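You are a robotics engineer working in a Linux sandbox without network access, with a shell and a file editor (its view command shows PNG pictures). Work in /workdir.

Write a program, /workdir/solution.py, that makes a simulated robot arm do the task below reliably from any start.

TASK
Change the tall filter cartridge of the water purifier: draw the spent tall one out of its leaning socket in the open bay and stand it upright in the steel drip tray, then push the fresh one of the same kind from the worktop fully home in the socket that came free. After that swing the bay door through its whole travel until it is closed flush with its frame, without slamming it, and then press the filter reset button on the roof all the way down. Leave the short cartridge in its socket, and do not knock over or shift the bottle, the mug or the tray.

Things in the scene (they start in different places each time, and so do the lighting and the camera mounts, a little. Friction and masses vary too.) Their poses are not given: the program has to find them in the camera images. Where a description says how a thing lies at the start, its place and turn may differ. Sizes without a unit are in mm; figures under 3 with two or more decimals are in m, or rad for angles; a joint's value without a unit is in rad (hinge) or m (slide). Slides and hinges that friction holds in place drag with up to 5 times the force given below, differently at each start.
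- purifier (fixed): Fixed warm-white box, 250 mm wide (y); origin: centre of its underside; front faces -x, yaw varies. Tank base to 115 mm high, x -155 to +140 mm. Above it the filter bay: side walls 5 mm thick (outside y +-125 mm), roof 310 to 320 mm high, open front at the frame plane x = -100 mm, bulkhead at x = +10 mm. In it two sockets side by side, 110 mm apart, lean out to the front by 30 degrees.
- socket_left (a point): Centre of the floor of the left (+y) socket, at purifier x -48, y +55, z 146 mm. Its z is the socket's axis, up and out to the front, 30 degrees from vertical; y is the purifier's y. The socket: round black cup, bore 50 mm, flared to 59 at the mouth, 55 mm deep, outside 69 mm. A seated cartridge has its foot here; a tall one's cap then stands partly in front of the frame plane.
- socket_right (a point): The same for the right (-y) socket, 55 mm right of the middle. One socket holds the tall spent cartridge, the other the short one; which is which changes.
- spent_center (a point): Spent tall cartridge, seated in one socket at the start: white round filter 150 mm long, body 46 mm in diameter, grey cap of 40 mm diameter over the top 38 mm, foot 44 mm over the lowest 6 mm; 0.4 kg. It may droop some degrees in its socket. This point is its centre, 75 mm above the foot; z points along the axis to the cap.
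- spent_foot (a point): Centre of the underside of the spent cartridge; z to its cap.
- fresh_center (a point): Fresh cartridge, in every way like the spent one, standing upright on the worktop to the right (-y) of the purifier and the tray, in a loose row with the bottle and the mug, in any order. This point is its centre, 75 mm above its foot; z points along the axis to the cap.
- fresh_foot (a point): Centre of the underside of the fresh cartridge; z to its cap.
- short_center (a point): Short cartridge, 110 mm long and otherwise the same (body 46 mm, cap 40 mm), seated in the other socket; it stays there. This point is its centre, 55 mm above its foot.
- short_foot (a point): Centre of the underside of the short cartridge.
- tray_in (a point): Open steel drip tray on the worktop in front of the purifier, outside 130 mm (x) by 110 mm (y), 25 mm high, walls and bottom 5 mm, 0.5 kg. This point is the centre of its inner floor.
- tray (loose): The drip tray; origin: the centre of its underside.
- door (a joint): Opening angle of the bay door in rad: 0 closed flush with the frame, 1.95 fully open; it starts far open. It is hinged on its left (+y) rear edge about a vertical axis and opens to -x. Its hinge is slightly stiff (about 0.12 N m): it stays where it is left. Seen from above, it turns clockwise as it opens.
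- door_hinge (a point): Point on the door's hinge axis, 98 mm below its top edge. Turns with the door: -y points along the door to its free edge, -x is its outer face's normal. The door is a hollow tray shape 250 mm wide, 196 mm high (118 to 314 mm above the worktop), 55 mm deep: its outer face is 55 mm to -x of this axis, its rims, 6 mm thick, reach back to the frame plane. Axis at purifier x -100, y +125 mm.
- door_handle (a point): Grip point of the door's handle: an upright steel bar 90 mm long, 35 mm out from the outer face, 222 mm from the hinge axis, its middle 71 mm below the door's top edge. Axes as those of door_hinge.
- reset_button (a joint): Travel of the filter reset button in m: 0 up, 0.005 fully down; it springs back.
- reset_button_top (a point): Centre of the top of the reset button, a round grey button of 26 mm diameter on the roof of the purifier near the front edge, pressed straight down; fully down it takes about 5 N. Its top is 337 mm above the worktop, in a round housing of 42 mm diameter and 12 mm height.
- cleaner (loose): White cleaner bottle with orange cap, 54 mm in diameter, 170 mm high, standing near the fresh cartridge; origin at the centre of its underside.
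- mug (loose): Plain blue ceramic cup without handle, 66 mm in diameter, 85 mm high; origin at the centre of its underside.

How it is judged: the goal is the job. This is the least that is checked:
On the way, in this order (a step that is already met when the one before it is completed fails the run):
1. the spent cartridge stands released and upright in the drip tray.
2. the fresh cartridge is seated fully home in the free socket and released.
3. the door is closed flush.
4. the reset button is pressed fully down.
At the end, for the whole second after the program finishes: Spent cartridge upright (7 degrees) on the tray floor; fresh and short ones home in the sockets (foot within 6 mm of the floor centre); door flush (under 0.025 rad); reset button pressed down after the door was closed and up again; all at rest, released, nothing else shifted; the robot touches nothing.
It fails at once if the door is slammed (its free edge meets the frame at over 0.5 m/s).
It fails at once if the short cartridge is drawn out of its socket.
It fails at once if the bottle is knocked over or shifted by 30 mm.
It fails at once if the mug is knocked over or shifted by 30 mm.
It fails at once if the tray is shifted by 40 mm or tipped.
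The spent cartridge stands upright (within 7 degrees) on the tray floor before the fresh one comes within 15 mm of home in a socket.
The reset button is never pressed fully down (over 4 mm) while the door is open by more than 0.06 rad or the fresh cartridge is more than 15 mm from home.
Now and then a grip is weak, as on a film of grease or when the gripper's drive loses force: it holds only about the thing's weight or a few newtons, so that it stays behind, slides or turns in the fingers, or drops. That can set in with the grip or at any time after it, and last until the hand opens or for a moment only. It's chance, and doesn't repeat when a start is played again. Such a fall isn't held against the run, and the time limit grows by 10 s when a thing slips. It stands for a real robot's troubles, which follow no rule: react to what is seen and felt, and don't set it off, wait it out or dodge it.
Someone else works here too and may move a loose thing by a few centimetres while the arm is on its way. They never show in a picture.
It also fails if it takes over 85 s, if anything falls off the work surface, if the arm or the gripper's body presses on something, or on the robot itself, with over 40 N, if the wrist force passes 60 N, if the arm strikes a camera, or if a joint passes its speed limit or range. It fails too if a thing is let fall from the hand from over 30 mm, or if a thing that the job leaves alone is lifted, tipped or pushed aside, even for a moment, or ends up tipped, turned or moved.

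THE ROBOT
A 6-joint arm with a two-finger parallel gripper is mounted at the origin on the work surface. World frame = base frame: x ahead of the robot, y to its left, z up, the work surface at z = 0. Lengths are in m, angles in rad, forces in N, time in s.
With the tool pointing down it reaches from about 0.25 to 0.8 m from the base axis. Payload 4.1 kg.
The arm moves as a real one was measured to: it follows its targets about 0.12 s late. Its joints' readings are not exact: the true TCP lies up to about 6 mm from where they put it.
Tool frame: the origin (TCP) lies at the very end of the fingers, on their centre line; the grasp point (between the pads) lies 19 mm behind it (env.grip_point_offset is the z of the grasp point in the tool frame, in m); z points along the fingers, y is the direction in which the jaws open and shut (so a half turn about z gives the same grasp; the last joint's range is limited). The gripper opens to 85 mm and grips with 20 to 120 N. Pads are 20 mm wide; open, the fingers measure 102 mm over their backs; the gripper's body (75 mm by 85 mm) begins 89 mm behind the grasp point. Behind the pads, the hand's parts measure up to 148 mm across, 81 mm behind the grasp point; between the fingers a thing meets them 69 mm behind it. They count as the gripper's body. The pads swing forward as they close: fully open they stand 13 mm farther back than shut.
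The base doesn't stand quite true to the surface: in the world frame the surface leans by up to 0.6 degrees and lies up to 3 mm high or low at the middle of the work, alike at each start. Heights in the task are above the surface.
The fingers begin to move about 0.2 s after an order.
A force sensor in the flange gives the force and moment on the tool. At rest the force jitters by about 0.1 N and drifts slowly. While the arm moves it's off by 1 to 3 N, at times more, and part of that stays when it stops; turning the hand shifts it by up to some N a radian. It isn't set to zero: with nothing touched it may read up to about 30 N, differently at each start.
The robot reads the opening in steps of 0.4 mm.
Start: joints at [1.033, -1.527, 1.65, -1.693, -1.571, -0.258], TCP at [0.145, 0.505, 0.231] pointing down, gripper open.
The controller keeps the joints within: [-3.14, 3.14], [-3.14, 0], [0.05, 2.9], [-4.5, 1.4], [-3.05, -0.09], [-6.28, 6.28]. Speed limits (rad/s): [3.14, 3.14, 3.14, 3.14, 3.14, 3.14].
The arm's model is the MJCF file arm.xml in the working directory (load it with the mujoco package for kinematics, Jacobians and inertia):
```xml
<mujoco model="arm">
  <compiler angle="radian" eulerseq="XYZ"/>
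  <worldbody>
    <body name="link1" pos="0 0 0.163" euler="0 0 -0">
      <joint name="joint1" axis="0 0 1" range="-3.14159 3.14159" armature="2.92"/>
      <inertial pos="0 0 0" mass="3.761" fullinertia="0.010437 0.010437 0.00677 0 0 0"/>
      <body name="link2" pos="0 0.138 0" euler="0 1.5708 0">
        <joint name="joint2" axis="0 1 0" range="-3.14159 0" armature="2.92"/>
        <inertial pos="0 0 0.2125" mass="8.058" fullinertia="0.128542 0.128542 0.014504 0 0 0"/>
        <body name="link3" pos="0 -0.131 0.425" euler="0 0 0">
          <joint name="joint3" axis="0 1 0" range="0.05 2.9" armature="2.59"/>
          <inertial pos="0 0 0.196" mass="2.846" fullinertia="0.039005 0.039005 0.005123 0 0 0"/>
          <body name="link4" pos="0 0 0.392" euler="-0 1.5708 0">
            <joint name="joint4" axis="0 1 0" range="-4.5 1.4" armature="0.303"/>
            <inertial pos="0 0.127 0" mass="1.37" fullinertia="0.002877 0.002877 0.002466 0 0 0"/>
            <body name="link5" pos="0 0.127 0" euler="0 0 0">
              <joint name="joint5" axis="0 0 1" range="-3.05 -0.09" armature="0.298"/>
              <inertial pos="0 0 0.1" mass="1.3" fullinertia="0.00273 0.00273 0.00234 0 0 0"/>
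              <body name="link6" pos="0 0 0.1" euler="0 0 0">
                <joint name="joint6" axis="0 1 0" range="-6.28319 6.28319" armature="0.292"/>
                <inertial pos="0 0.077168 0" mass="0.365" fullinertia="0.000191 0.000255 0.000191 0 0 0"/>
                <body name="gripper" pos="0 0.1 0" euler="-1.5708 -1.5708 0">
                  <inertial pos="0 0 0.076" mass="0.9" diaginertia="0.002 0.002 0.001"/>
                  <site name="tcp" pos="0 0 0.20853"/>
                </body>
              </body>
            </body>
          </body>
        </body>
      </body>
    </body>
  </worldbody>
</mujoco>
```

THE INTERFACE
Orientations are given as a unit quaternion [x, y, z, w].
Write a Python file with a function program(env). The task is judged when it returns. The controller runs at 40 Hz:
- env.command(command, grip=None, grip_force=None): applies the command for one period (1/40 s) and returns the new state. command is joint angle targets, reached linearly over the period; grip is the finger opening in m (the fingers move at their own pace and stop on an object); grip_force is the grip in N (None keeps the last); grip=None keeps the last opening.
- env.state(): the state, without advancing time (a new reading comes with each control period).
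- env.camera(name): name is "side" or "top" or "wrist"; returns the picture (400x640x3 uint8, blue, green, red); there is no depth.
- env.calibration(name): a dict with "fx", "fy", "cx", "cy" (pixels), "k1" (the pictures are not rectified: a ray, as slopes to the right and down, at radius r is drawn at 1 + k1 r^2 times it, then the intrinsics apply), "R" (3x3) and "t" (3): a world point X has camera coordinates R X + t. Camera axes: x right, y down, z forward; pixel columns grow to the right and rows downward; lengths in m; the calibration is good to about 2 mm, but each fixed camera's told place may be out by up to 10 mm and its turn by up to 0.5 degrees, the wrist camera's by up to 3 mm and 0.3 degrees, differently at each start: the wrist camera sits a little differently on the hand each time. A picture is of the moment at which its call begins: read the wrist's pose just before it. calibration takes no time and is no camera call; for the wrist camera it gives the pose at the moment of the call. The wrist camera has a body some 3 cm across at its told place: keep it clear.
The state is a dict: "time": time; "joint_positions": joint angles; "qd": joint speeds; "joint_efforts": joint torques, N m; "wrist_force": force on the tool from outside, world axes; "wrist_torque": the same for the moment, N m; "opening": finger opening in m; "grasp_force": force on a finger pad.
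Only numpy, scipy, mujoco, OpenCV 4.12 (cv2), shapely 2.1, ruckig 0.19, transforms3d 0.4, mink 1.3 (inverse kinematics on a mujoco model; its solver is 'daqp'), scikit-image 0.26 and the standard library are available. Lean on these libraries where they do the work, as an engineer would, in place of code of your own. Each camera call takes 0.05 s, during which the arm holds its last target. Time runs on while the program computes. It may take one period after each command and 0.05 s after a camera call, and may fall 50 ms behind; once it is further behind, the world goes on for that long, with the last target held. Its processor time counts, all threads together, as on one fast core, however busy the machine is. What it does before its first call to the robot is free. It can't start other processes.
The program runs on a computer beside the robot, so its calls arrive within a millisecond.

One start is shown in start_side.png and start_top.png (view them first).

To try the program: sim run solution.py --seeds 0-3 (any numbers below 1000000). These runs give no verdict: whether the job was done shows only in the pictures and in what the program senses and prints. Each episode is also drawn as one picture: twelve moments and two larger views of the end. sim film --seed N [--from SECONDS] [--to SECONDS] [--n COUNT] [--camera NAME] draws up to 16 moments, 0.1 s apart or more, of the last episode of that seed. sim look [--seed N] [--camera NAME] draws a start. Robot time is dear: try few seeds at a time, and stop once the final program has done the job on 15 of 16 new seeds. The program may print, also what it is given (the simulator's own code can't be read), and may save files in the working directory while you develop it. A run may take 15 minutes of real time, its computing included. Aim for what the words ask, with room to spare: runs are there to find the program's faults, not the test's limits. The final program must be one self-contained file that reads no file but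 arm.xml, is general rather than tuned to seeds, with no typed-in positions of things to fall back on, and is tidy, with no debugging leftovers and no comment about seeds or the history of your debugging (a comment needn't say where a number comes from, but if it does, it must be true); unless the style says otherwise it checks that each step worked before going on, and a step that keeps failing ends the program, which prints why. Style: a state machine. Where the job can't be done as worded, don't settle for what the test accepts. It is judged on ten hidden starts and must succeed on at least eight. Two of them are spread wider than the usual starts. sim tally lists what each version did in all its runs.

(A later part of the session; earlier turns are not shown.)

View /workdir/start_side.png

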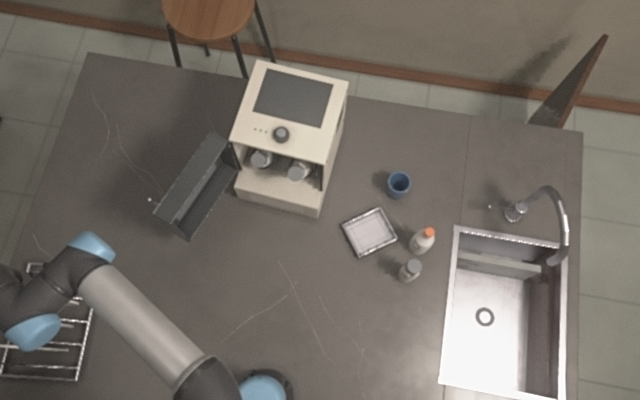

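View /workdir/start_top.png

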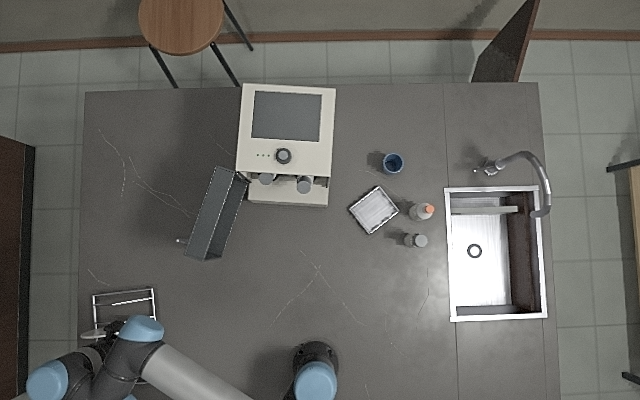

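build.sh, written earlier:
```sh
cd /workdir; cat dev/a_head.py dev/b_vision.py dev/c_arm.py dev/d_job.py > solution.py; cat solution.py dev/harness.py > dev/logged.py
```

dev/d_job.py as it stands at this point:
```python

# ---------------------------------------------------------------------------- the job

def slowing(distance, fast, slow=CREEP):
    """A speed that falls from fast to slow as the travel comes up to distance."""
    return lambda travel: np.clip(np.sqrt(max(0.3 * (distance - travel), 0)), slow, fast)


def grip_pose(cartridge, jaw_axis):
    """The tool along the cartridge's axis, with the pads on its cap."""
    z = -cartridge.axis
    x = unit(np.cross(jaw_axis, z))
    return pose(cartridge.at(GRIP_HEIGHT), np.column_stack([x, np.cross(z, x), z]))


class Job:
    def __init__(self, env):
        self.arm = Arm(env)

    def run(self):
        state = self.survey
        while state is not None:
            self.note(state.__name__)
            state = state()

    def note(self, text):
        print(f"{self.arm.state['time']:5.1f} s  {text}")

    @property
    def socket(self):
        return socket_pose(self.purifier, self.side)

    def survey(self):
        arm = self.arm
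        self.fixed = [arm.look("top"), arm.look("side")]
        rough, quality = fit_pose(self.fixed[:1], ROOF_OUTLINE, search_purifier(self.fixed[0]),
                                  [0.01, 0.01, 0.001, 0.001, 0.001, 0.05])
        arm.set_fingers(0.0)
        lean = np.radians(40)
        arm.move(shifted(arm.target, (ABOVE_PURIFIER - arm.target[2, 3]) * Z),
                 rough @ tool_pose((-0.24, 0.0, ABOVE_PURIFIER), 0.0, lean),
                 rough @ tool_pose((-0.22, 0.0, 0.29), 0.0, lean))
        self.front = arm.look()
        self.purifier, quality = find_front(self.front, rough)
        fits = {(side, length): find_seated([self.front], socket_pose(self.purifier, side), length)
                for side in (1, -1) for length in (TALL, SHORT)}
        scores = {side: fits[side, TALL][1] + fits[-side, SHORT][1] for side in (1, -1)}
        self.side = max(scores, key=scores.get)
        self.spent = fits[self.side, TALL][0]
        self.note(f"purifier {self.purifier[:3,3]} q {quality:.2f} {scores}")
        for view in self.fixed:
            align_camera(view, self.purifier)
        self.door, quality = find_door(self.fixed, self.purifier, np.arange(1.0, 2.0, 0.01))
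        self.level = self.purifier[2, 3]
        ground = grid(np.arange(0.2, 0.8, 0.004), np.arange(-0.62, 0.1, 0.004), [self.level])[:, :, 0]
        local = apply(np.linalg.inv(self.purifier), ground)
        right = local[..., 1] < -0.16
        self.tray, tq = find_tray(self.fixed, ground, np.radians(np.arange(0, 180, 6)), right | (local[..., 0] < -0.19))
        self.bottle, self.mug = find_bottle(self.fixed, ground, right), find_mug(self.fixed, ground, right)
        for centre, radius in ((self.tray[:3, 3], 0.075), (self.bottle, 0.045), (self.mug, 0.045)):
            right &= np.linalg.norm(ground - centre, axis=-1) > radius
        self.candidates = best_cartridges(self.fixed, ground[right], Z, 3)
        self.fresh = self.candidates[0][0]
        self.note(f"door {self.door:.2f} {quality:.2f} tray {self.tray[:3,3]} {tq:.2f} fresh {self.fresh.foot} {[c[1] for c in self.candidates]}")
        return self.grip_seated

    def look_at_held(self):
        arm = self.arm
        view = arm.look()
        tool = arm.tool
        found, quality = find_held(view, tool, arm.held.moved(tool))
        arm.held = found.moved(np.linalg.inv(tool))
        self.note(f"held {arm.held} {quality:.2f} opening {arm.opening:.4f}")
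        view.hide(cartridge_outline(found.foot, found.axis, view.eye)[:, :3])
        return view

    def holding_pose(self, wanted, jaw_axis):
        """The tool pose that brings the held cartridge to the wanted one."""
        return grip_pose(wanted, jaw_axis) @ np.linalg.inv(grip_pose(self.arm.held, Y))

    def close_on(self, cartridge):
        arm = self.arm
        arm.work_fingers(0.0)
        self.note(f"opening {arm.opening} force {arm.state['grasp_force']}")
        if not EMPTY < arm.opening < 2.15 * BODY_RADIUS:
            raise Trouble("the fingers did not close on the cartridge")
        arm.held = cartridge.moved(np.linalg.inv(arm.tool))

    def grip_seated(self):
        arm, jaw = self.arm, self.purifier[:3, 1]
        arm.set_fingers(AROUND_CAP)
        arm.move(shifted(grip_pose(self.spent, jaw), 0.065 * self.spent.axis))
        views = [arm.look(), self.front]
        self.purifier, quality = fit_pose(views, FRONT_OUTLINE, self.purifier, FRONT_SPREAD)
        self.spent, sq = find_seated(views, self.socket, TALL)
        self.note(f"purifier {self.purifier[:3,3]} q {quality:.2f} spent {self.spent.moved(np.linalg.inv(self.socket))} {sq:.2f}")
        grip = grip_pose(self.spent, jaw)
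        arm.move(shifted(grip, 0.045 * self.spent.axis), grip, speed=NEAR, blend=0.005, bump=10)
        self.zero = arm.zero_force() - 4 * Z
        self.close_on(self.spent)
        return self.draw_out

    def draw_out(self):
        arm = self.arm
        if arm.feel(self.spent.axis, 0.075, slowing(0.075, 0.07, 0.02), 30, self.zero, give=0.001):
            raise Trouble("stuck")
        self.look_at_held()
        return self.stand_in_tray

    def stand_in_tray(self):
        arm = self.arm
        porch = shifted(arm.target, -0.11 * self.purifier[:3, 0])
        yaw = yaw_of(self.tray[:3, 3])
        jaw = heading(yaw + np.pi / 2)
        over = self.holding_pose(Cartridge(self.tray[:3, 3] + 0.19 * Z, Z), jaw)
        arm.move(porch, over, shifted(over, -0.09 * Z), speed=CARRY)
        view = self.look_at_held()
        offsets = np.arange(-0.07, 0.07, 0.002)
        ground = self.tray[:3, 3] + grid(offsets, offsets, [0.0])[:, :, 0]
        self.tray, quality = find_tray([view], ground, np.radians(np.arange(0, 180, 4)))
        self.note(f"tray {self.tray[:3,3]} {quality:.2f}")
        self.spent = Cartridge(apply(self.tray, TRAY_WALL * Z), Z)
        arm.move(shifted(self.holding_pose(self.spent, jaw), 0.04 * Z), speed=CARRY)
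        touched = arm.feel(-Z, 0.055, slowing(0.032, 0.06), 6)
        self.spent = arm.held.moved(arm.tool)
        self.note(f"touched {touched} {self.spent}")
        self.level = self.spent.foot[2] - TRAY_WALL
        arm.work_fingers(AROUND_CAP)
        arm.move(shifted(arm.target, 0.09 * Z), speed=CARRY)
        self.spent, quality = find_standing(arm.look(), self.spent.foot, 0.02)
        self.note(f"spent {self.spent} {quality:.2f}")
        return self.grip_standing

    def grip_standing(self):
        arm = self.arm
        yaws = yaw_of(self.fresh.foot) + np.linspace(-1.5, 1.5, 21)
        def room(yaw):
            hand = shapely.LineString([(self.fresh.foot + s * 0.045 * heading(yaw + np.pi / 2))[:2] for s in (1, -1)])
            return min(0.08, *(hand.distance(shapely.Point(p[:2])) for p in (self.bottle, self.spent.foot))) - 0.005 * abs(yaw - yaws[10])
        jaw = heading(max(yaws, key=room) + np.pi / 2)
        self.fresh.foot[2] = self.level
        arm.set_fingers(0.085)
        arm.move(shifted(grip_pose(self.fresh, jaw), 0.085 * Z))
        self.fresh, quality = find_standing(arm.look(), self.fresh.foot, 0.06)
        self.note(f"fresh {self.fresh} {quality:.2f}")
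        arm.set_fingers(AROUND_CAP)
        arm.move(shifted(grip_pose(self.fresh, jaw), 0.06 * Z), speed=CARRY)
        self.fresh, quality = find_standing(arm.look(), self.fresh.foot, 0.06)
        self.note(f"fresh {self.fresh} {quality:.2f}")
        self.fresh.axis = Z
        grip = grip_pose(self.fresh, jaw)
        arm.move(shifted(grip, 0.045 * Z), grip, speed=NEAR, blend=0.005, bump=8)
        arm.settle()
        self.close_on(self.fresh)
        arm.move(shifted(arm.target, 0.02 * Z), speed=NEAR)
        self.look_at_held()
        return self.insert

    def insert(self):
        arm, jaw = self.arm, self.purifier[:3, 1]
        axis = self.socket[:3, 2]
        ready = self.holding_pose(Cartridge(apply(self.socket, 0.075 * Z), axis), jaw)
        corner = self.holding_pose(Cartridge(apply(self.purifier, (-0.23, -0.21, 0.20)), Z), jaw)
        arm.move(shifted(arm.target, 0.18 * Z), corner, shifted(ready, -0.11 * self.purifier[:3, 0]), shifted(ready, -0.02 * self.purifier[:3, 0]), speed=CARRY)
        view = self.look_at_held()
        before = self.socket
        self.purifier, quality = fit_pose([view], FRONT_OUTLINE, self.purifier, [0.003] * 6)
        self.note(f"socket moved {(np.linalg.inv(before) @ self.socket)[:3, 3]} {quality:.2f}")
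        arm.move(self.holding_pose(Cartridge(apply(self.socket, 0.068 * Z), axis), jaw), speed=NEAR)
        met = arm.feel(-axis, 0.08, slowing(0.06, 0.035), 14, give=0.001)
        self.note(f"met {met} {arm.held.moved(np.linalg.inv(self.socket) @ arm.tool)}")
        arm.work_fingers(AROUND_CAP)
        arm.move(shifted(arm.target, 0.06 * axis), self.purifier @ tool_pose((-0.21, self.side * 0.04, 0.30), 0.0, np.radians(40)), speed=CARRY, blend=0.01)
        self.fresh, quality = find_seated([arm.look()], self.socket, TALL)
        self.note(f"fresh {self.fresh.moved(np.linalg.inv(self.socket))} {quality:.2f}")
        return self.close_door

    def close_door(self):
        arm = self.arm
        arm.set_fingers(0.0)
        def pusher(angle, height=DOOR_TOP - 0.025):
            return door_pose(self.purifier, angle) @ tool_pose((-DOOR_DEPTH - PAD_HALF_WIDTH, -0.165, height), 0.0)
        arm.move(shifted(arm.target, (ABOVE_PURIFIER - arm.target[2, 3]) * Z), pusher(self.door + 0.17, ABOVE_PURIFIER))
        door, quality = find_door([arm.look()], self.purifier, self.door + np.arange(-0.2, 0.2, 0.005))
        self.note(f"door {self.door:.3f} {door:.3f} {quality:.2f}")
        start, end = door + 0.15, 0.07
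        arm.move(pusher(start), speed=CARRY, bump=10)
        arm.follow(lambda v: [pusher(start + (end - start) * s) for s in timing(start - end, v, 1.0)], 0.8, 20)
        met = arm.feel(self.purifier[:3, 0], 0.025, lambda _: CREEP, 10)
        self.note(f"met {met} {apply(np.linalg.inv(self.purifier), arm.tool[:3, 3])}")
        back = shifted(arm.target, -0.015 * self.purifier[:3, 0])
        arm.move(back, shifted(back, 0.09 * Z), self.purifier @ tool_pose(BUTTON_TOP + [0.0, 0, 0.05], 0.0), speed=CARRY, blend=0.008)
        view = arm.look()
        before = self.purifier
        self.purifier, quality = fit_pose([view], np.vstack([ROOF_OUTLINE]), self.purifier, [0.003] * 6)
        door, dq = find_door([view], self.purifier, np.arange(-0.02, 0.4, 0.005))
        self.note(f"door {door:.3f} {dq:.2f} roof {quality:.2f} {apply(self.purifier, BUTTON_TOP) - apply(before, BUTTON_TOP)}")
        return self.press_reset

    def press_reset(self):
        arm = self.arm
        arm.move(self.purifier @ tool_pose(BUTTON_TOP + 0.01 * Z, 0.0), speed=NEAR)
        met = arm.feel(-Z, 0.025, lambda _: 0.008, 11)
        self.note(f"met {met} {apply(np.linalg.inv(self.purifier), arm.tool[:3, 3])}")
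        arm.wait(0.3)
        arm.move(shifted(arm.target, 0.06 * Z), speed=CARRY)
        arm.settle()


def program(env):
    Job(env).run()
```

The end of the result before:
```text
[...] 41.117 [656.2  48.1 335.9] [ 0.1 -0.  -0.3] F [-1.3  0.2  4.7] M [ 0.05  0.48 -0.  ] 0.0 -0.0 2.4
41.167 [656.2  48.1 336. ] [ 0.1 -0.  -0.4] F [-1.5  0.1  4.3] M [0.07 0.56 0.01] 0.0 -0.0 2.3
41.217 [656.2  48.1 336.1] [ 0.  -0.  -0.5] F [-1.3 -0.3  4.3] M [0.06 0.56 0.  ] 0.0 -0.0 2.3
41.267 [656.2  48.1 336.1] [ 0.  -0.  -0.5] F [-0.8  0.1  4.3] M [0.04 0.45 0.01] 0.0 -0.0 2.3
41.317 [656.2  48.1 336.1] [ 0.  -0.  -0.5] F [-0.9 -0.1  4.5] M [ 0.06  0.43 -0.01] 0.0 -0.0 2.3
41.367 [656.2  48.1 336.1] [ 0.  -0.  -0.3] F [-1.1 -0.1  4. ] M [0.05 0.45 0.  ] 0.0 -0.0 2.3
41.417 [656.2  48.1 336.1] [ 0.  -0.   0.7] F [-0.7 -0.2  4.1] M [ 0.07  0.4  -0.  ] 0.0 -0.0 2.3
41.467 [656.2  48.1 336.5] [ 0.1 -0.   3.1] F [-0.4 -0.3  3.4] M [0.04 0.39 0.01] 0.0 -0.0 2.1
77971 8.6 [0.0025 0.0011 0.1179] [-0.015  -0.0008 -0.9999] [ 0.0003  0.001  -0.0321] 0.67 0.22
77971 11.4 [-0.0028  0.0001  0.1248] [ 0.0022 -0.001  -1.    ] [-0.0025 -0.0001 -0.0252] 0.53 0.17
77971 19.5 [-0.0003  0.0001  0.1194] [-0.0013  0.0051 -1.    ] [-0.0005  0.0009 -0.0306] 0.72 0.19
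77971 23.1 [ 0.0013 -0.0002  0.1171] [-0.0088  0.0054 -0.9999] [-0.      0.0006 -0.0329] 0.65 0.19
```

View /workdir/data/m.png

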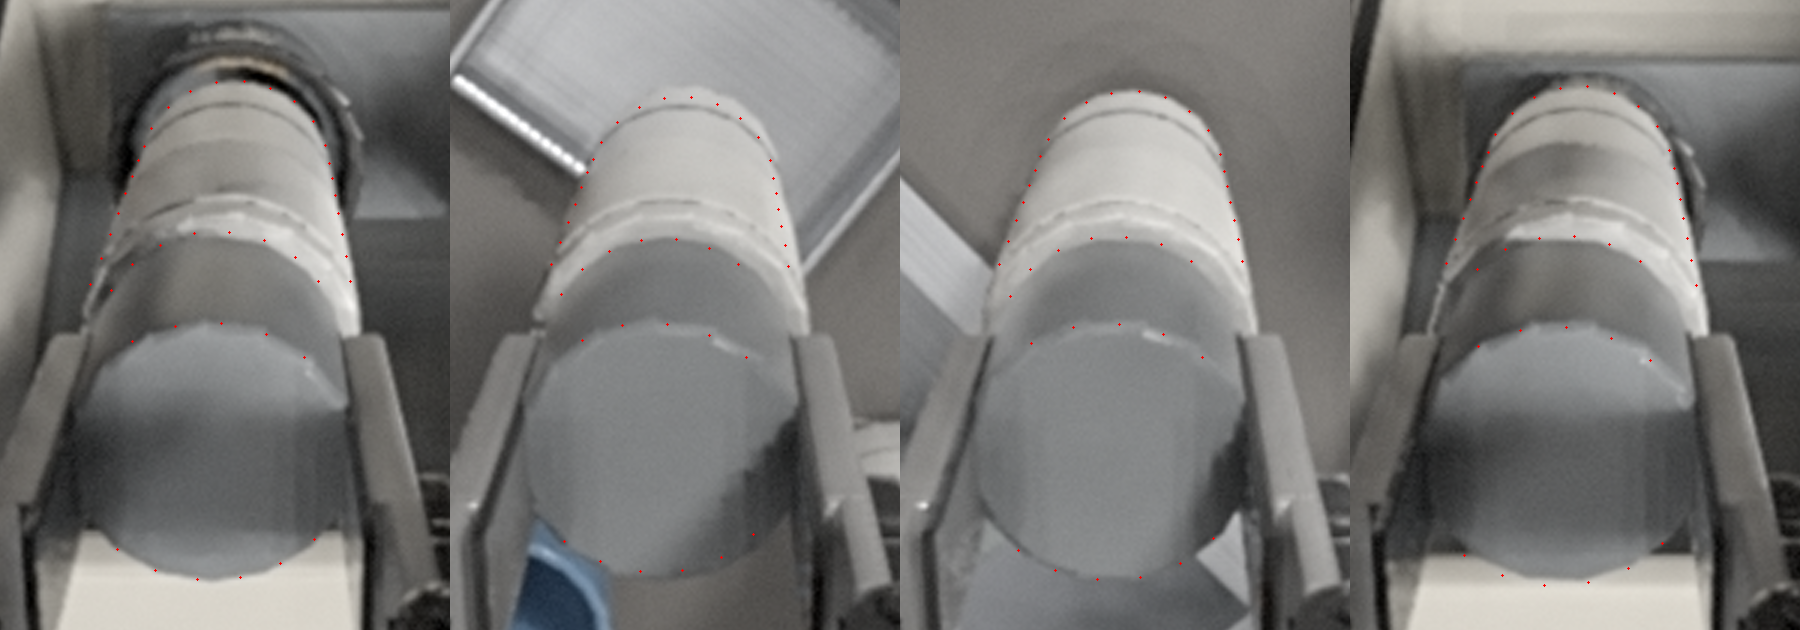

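```bash
cd /workdir; sed -i 's/met = arm.feel(self.purifier\[:3, 0\], 0.025/met = arm.feel(self.purifier[:3, :3] @ unit(np.array([0.165, -0.07, 0])), 0.03/' dev/d_job.py; sh dev/build.sh; sim run dev/logged.py --seeds 1-6 | grep -v '^ *\(File\|~\|try\|Job\|state\)'
```

```text
seed 1: ran (43.49 s, 1.42 s of it while the program computed)
  peaks (forces smoothed over 0.04 s; joint_speed as a share of its limit): {'wrist_N': 15.4, 'joint_speed': 0.63}
  printed:
    tag 97095
      0.0 s  survey
      4.0 s  purifier [0.7039 0.1039 0.0003] q 0.75 {1: 1.0764029749830966, -1: 0.9533126647046448}
      4.0 s  door 1.75 0.84 tray [ 0.4251 -0.1496  0.0006] 0.61 fresh [ 0.44   -0.268   0.0003] [0.669251241619271, 0.30253624075072744, 0.26209583497310496]
      4.0 s  grip_seated
      5.5 s  purifier [ 0.7027  0.1044 -0.0005] q 0.73 spent Cartridge(foot=array([0.0027, 0.0005, 0.0014]), axis=array([-0.1066, -0.0012,  0.9943])) 0.53
      7.4 s  opening 0.036384 force 70.3981315344572
      7.4 s  draw_out
      8.9 s  held Cartridge(foot=array([-0.0013, -0.0007,  0.1137]), axis=array([ 0.0218, -0.0041, -0.9998])) 0.73 opening 0.0364
      8.9 s  stand_in_tray
     11.5 s  held Cartridge(foot=array([-0.0031, -0.0005,  0.1149]), axis=array([ 0.0313, -0.0085, -0.9995])) 0.78 opening 0.0364
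     11.5 s  tray [ 0.4206 -0.1526  0.0001] 0.70
     14.2 s  touched True Cartridge(foot=array([ 0.4206, -0.1525,  0.0067]), axis=array([ 0.0001, -0.0001,  1.    ]))
     15.6 s  spent Cartridge(foot=array([ 0.4197, -0.1523,  0.0063]), axis=array([0.0015, 0.0004, 1.    ])) 0.74
     15.6 s  grip_standing
     16.6 s  fresh Cartridge(foot=array([ 0.4378, -0.2714,  0.0013]), axis=array([-0.0001, -0.0003,  1.    ])) 0.80
     17.3 s  fresh Cartridge(foot=array([ 0.4377, -0.2716,  0.0016]), axis=array([-0.0002,  0.0014,  1.    ])) 0.75
     19.1 s  opening 0.036384 force 70.15211753547192
     19.8 s  held Cartridge(foot=array([-0.0099,  0.0005,  0.1021]), axis=array([ 0.1361, -0.0057, -0.9907])) 0.53 opening 0.0364
     19.8 s  insert
     23.4 s  held Cartridge(foot=array([ 0.0008, -0.0004,  0.1149]), axis=array([ 0.0007, -0.0041, -1.    ])) 0.64 opening 0.0364
     23.4 s  socket moved [0.0016 0.0001 0.0016] 0.77
     26.9 s  met True Cartridge(foot=array([ 0.0001, -0.0001,  0.003 ]), axis=array([-0.0023,  0.0013,  1.    ]))
     28.8 s  fresh Cartridge(foot=array([ 0.0031, -0.0007,  0.0016]), axis=array([-0.1201,  0.0135,  0.9927])) 0.59
     28.8 s  close_door
     31.3 s  door 1.750 1.769 0.64
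     36.4 s  met True [-0.1689 -0.038   0.2889]
     38.3 s  door -0.004 0.77 roof 0.92 [-0.0025 -0.0002 -0.0024]
     38.3 s  press_reset
     41.0 s  met True [-0.0519 -0.      0.3361]
seed 2: ran (43.15 s, 1.23 s of it while the program computed)
  peaks (forces smoothed over 0.04 s; joint_speed as a share of its limit): {'wrist_N': 15.31, 'joint_speed': 0.63}; upsets: ['fresh was moved 19 mm at 16.8 s']
  printed:
    tag 81355
      0.0 s  survey
      3.7 s  purifier [ 0.6961  0.0454 -0.    ] q 0.75 {1: 1.6121936883875931, -1: 1.386091353944861}
      3.7 s  door 1.64 0.94 tray [ 0.4173 -0.1034  0.001 ] 0.64 fresh [ 0.476 -0.384 -0.   ] [0.6278953277522118, 0.2511344341960776, 0.24944910405694504]
      3.7 s  grip_seated
      5.1 s  purifier [0.6947 0.0457 0.001 ] q 0.66 spent Cartridge(foot=array([ 0.0025, -0.0008,  0.0024]), axis=array([-0.1068,  0.01  ,  0.9942])) 0.66
      7.0 s  opening 0.036384 force 70.14147900044918
      7.0 s  draw_out
      8.5 s  held Cartridge(foot=array([-0.0013,  0.0002,  0.1165]), axis=array([ 0.0143,  0.0023, -0.9999])) 0.72 opening 0.0364
      8.5 s  stand_in_tray
     11.0 s  held Cartridge(foot=array([-0.002 ,  0.0006,  0.1159]), axis=array([ 0.0216,  0.0029, -0.9998])) 0.82 opening 0.0364
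     11.0 s  tray [ 0.416  -0.1034  0.0004] 0.58
     13.5 s  touched True Cartridge(foot=array([ 0.416 , -0.1034,  0.0082]), axis=array([ 0., -0.,  1.]))
     15.0 s  spent Cartridge(foot=array([ 0.4157, -0.1027,  0.0088]), axis=array([ 0.0014, -0.0015,  1.    ])) 0.76
     15.0 s  grip_standing
     16.4 s  fresh Cartridge(foot=array([ 0.471 , -0.3852,  0.0025]), axis=array([0.   , 0.001, 1.   ])) 0.82
     17.1 s  fresh Cartridge(foot=array([ 0.4878, -0.3946,  0.0018]), axis=array([-0.0022, -0.0005,  1.    ])) 0.83
     19.0 s  opening 0.036005 force 70.75959764420986
     19.6 s  held Cartridge(foot=array([0.0001, 0.0003, 0.1173]), axis=array([ 0.0015,  0.003 , -1.    ])) 0.80 opening 0.0360
     19.6 s  insert
     23.5 s  held Cartridge(foot=array([0.0008, 0.0002, 0.1176]), axis=array([-0.0074,  0.0044, -1.    ])) 0.85 opening 0.0360
     23.5 s  socket moved [ 0.0003 -0.0001  0.0006] 0.80
     27.0 s  met True Cartridge(foot=array([0.0004, 0.    , 0.0006]), axis=array([-0.0032, -0.0002,  1.    ]))
     28.9 s  fresh Cartridge(foot=array([0.0013, 0.    , 0.0014]), axis=array([-0.0456,  0.0013,  0.999 ])) 0.67
     28.9 s  close_door
     31.2 s  door 1.644 1.586 0.47
     36.2 s  met True [-0.1685 -0.0383  0.289 ]
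     38.1 s  door -0.003 0.69 roof 0.90 [-0.0004  0.0001 -0.0033]
     38.1 s  press_reset
     40.7 s  met True [-0.0519 -0.      0.3372]
seed 3: ran (8.82 s, 0.53 s of it while the program computed)
  peaks (forces smoothed over 0.04 s; joint_speed as a share of its limit): {'wrist_N': 1.27, 'joint_speed': 0.62}
  printed:
    tag 94874
      0.0 s  survey
      4.0 s  purifier [0.6875 0.0386 0.0001] q 0.78 {1: 1.2503192848020435, -1: 1.3265847772117554}
      4.0 s  door 1.76 0.93 tray [ 0.442  -0.2078  0.    ] 0.70 fresh [ 0.572  -0.396   0.0001] [0.6513124782955756, 0.23882878953615444, 0.2311222180358866]
      4.0 s  grip_seated
      5.5 s  purifier [0.6849 0.0369 0.0039] q 0.69 spent Cartridge(foot=array([ 0.0045, -0.0012,  0.0003]), axis=array([-0.1556,  0.0575,  0.9861])) 0.40
      7.5 s  opening 0.0 force 0.0
    Traceback (most recent call last):
    program.Trouble: the fingers did not close on the cartridge
seed 4: ran (42.46 s, 1.38 s of it while the program computed)
  peaks (forces smoothed over 0.04 s; joint_speed as a share of its limit): {'wrist_N': 14.51, 'joint_speed': 0.63}
  printed:
    tag 58498
      0.0 s  survey
      3.6 s  purifier [ 0.7198  0.0648 -0.0037] q 0.81 {1: 0.981623003880183, -1: 1.1392156862745098}
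      3.6 s  door 1.75 0.76 tray [ 0.4917 -0.2129 -0.0037] 0.63 fresh [ 0.616  -0.324  -0.0037] [0.6920691079412112, 0.34008528220012557, 0.27682421811482816]
      3.6 s  grip_seated
      5.3 s  purifier [ 0.7171  0.0643 -0.001 ] q 0.74 spent Cartridge(foot=array([ 0.0028, -0.0006,  0.0012]), axis=array([-0.1267,  0.0004,  0.9919])) 0.59
      7.1 s  opening 0.036384 force 70.4436481744051
      7.1 s  draw_out
      8.6 s  held Cartridge(foot=array([0.0004, 0.0002, 0.1161]), axis=array([ 0.0011,  0.0025, -1.    ])) 0.78 opening 0.0364
      8.6 s  stand_in_tray
     11.2 s  held Cartridge(foot=array([-0.0036,  0.0011,  0.1164]), axis=array([ 0.0272, -0.0017, -0.9996])) 0.62 opening 0.0364
     11.2 s  tray [ 0.4793 -0.2124 -0.0036] 0.50
     13.7 s  touched True Cartridge(foot=array([ 0.4793, -0.2124,  0.0044]), axis=array([ 0.0001, -0.0001,  1.    ]))
     15.2 s  spent Cartridge(foot=array([ 0.4757, -0.2121,  0.0039]), axis=array([ 0.0015, -0.0005,  1.    ])) 0.65
     15.2 s  grip_standing
     16.3 s  fresh Cartridge(foot=array([ 0.6091, -0.3256, -0.0015]), axis=array([-0.0014,  0.0017,  1.    ])) 0.77
     17.1 s  fresh Cartridge(foot=array([ 0.6094, -0.3258, -0.0024]), axis=array([-0.0014,  0.0004,  1.    ])) 0.78
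     18.8 s  opening 0.036384 force 71.22983068227768
     19.4 s  held Cartridge(foot=array([-0.0007, -0.0002,  0.1208]), axis=array([-0.0164,  0.0028, -0.9999])) 0.73 opening 0.0364
     19.4 s  insert
     22.9 s  held Cartridge(foot=array([0.001 , 0.0004, 0.1129]), axis=array([ 0.0095,  0.0013, -1.    ])) 0.86 opening 0.0364
     22.9 s  socket moved [-0.0002 -0.0001  0.0002] 0.79
     26.2 s  met True Cartridge(foot=array([0.0002, 0.0001, 0.0039]), axis=array([-0.0025, -0.0011,  1.    ]))
     28.0 s  fresh Cartridge(foot=array([ 0.0034, -0.0002,  0.001 ]), axis=array([-0.1272,  0.0006,  0.9919])) 0.75
     28.0 s  close_door
     30.6 s  door 1.745 1.736 0.59
     35.7 s  met True [-0.1683 -0.0381  0.2889]
     37.6 s  door -0.004 0.87 roof 0.89 [-0.0037 -0.0003 -0.003 ]
     37.6 s  press_reset
     40.0 s  met True [-0.0519  0.      0.3391]
seed 5: ran (8.68 s, 0.68 s of it while the program computed)
  peaks (forces smoothed over 0.04 s; joint_speed as a share of its limit): {'wrist_N': 1.28, 'joint_speed': 0.63}
  printed:
    tag 98045
      0.0 s  survey
      3.7 s  purifier [ 0.7124  0.0931 -0.0037] q 0.84 {1: 1.174025974025974, -1: 1.31310849159956}
      3.7 s  door 1.67 0.94 tray [ 0.4874 -0.1906 -0.0043] 0.66 fresh [ 0.604  -0.336  -0.0037] [0.6626466254417419, 0.33775317379520425, 0.2450369324476996]
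      3.7 s  grip_seated
      5.3 s  purifier [ 0.7112  0.0932 -0.0046] q 0.69 spent Cartridge(foot=array([ 0.005 , -0.0014, -0.0003]), axis=array([-0.1706,  0.055 ,  0.9838])) 0.54
      7.4 s  opening 0.0 force 0.0
    Traceback (most recent call last):
    program.Trouble: the fingers did not close on the cartridge
seed 6: ran (43.7 s, 1.3 s of it while the program computed)
  peaks (forces smoothed over 0.04 s; joint_speed as a share of its limit): {'wrist_N': 15.38, 'joint_speed': 0.62}
  printed:
    tag 78330
      0.0 s  survey
      3.9 s  purifier [ 0.704   0.0494 -0.0004] q 0.68 {1: 1.4360119047619047, -1: 1.0430083576589824}
      3.9 s  door 1.86 0.83 tray [ 0.5001 -0.2312 -0.0008] 0.56 fresh [ 0.344  -0.312  -0.0004] [0.6580745409006843, 0.3330863051443936, 0.2574477540530991]
      3.9 s  grip_seated
      5.4 s  purifier [ 0.7008  0.0491 -0.0008] q 0.71 spent Cartridge(foot=array([ 0.0009, -0.0004,  0.0017]), axis=array([-0.0374,  0.0049,  0.9993])) 0.59
      7.3 s  opening 0.036384 force 70.27344167232513
      7.3 s  draw_out
      8.8 s  held Cartridge(foot=array([0.0002, 0.0003, 0.1154]), axis=array([ 0.0072,  0.002 , -1.    ])) 0.68 opening 0.0364
      8.8 s  stand_in_tray
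     11.7 s  held Cartridge(foot=array([-0.0001,  0.0006,  0.1108]), axis=array([ 0.0285,  0.0042, -0.9996])) 0.70 opening 0.0364
     11.7 s  tray [ 0.4987 -0.2292 -0.0002] 0.58
     13.8 s  touched True Cartridge(foot=array([ 0.4988, -0.2292,  0.0133]), axis=array([-0.0002,  0.0001,  1.    ]))
     15.2 s  spent Cartridge(foot=array([ 0.4984, -0.2283,  0.0126]), axis=array([-0.005 ,  0.0008,  1.    ])) 0.73
     15.2 s  grip_standing
     16.4 s  fresh Cartridge(foot=array([ 0.3447, -0.3074,  0.0079]), axis=array([0.0011, 0.0007, 1.    ])) 0.75
     17.1 s  fresh Cartridge(foot=array([ 0.3449, -0.3074,  0.0068]), axis=array([-0.0008,  0.0003,  1.    ])) 0.67
     18.9 s  opening 0.036005 force 70.56239023804665
     19.5 s  held Cartridge(foot=array([-0.0002,  0.0003,  0.1186]), axis=array([ 0.0012,  0.0013, -1.    ])) 0.78 opening 0.0356
     19.5 s  insert
     23.2 s  held Cartridge(foot=array([0.0006, 0.0004, 0.1184]), axis=array([-0.0024,  0.0021, -1.    ])) 0.72 opening 0.0356
     23.2 s  socket moved [0.0018 0.0003 0.0037] 0.79
     26.6 s  met True Cartridge(foot=array([ 0.0001, -0.0001,  0.0014]), axis=array([-0.0003,  0.0009,  1.    ]))
     28.5 s  fresh Cartridge(foot=array([0.0033, 0.0004, 0.0005]), axis=array([-0.125 , -0.0143,  0.9921])) 0.78
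     28.5 s  close_door
     31.0 s  door 1.864 1.841 0.68
     36.5 s  met True [-0.1666 -0.0393  0.2891]
     38.4 s  door -0.017 0.50 roof 0.92 [-0.0013  0.     -0.0028]
     38.4 s  press_reset
     41.2 s  met True [-0.0519  0.      0.3346]
seed 1 drawn, picture: /workdir/pics/film_33_1.png
seed 2 drawn, picture: /workdir/pics/film_33_2.png
seed 3 drawn, picture: /workdir/pics/film_33_3.png
seed 4 drawn, picture: /workdir/pics/film_33_4.png
seed 5 drawn, picture: /workdir/pics/film_33_5.png
seed 6 drawn, picture: /workdir/pics/film_33_6.png
6 run
```

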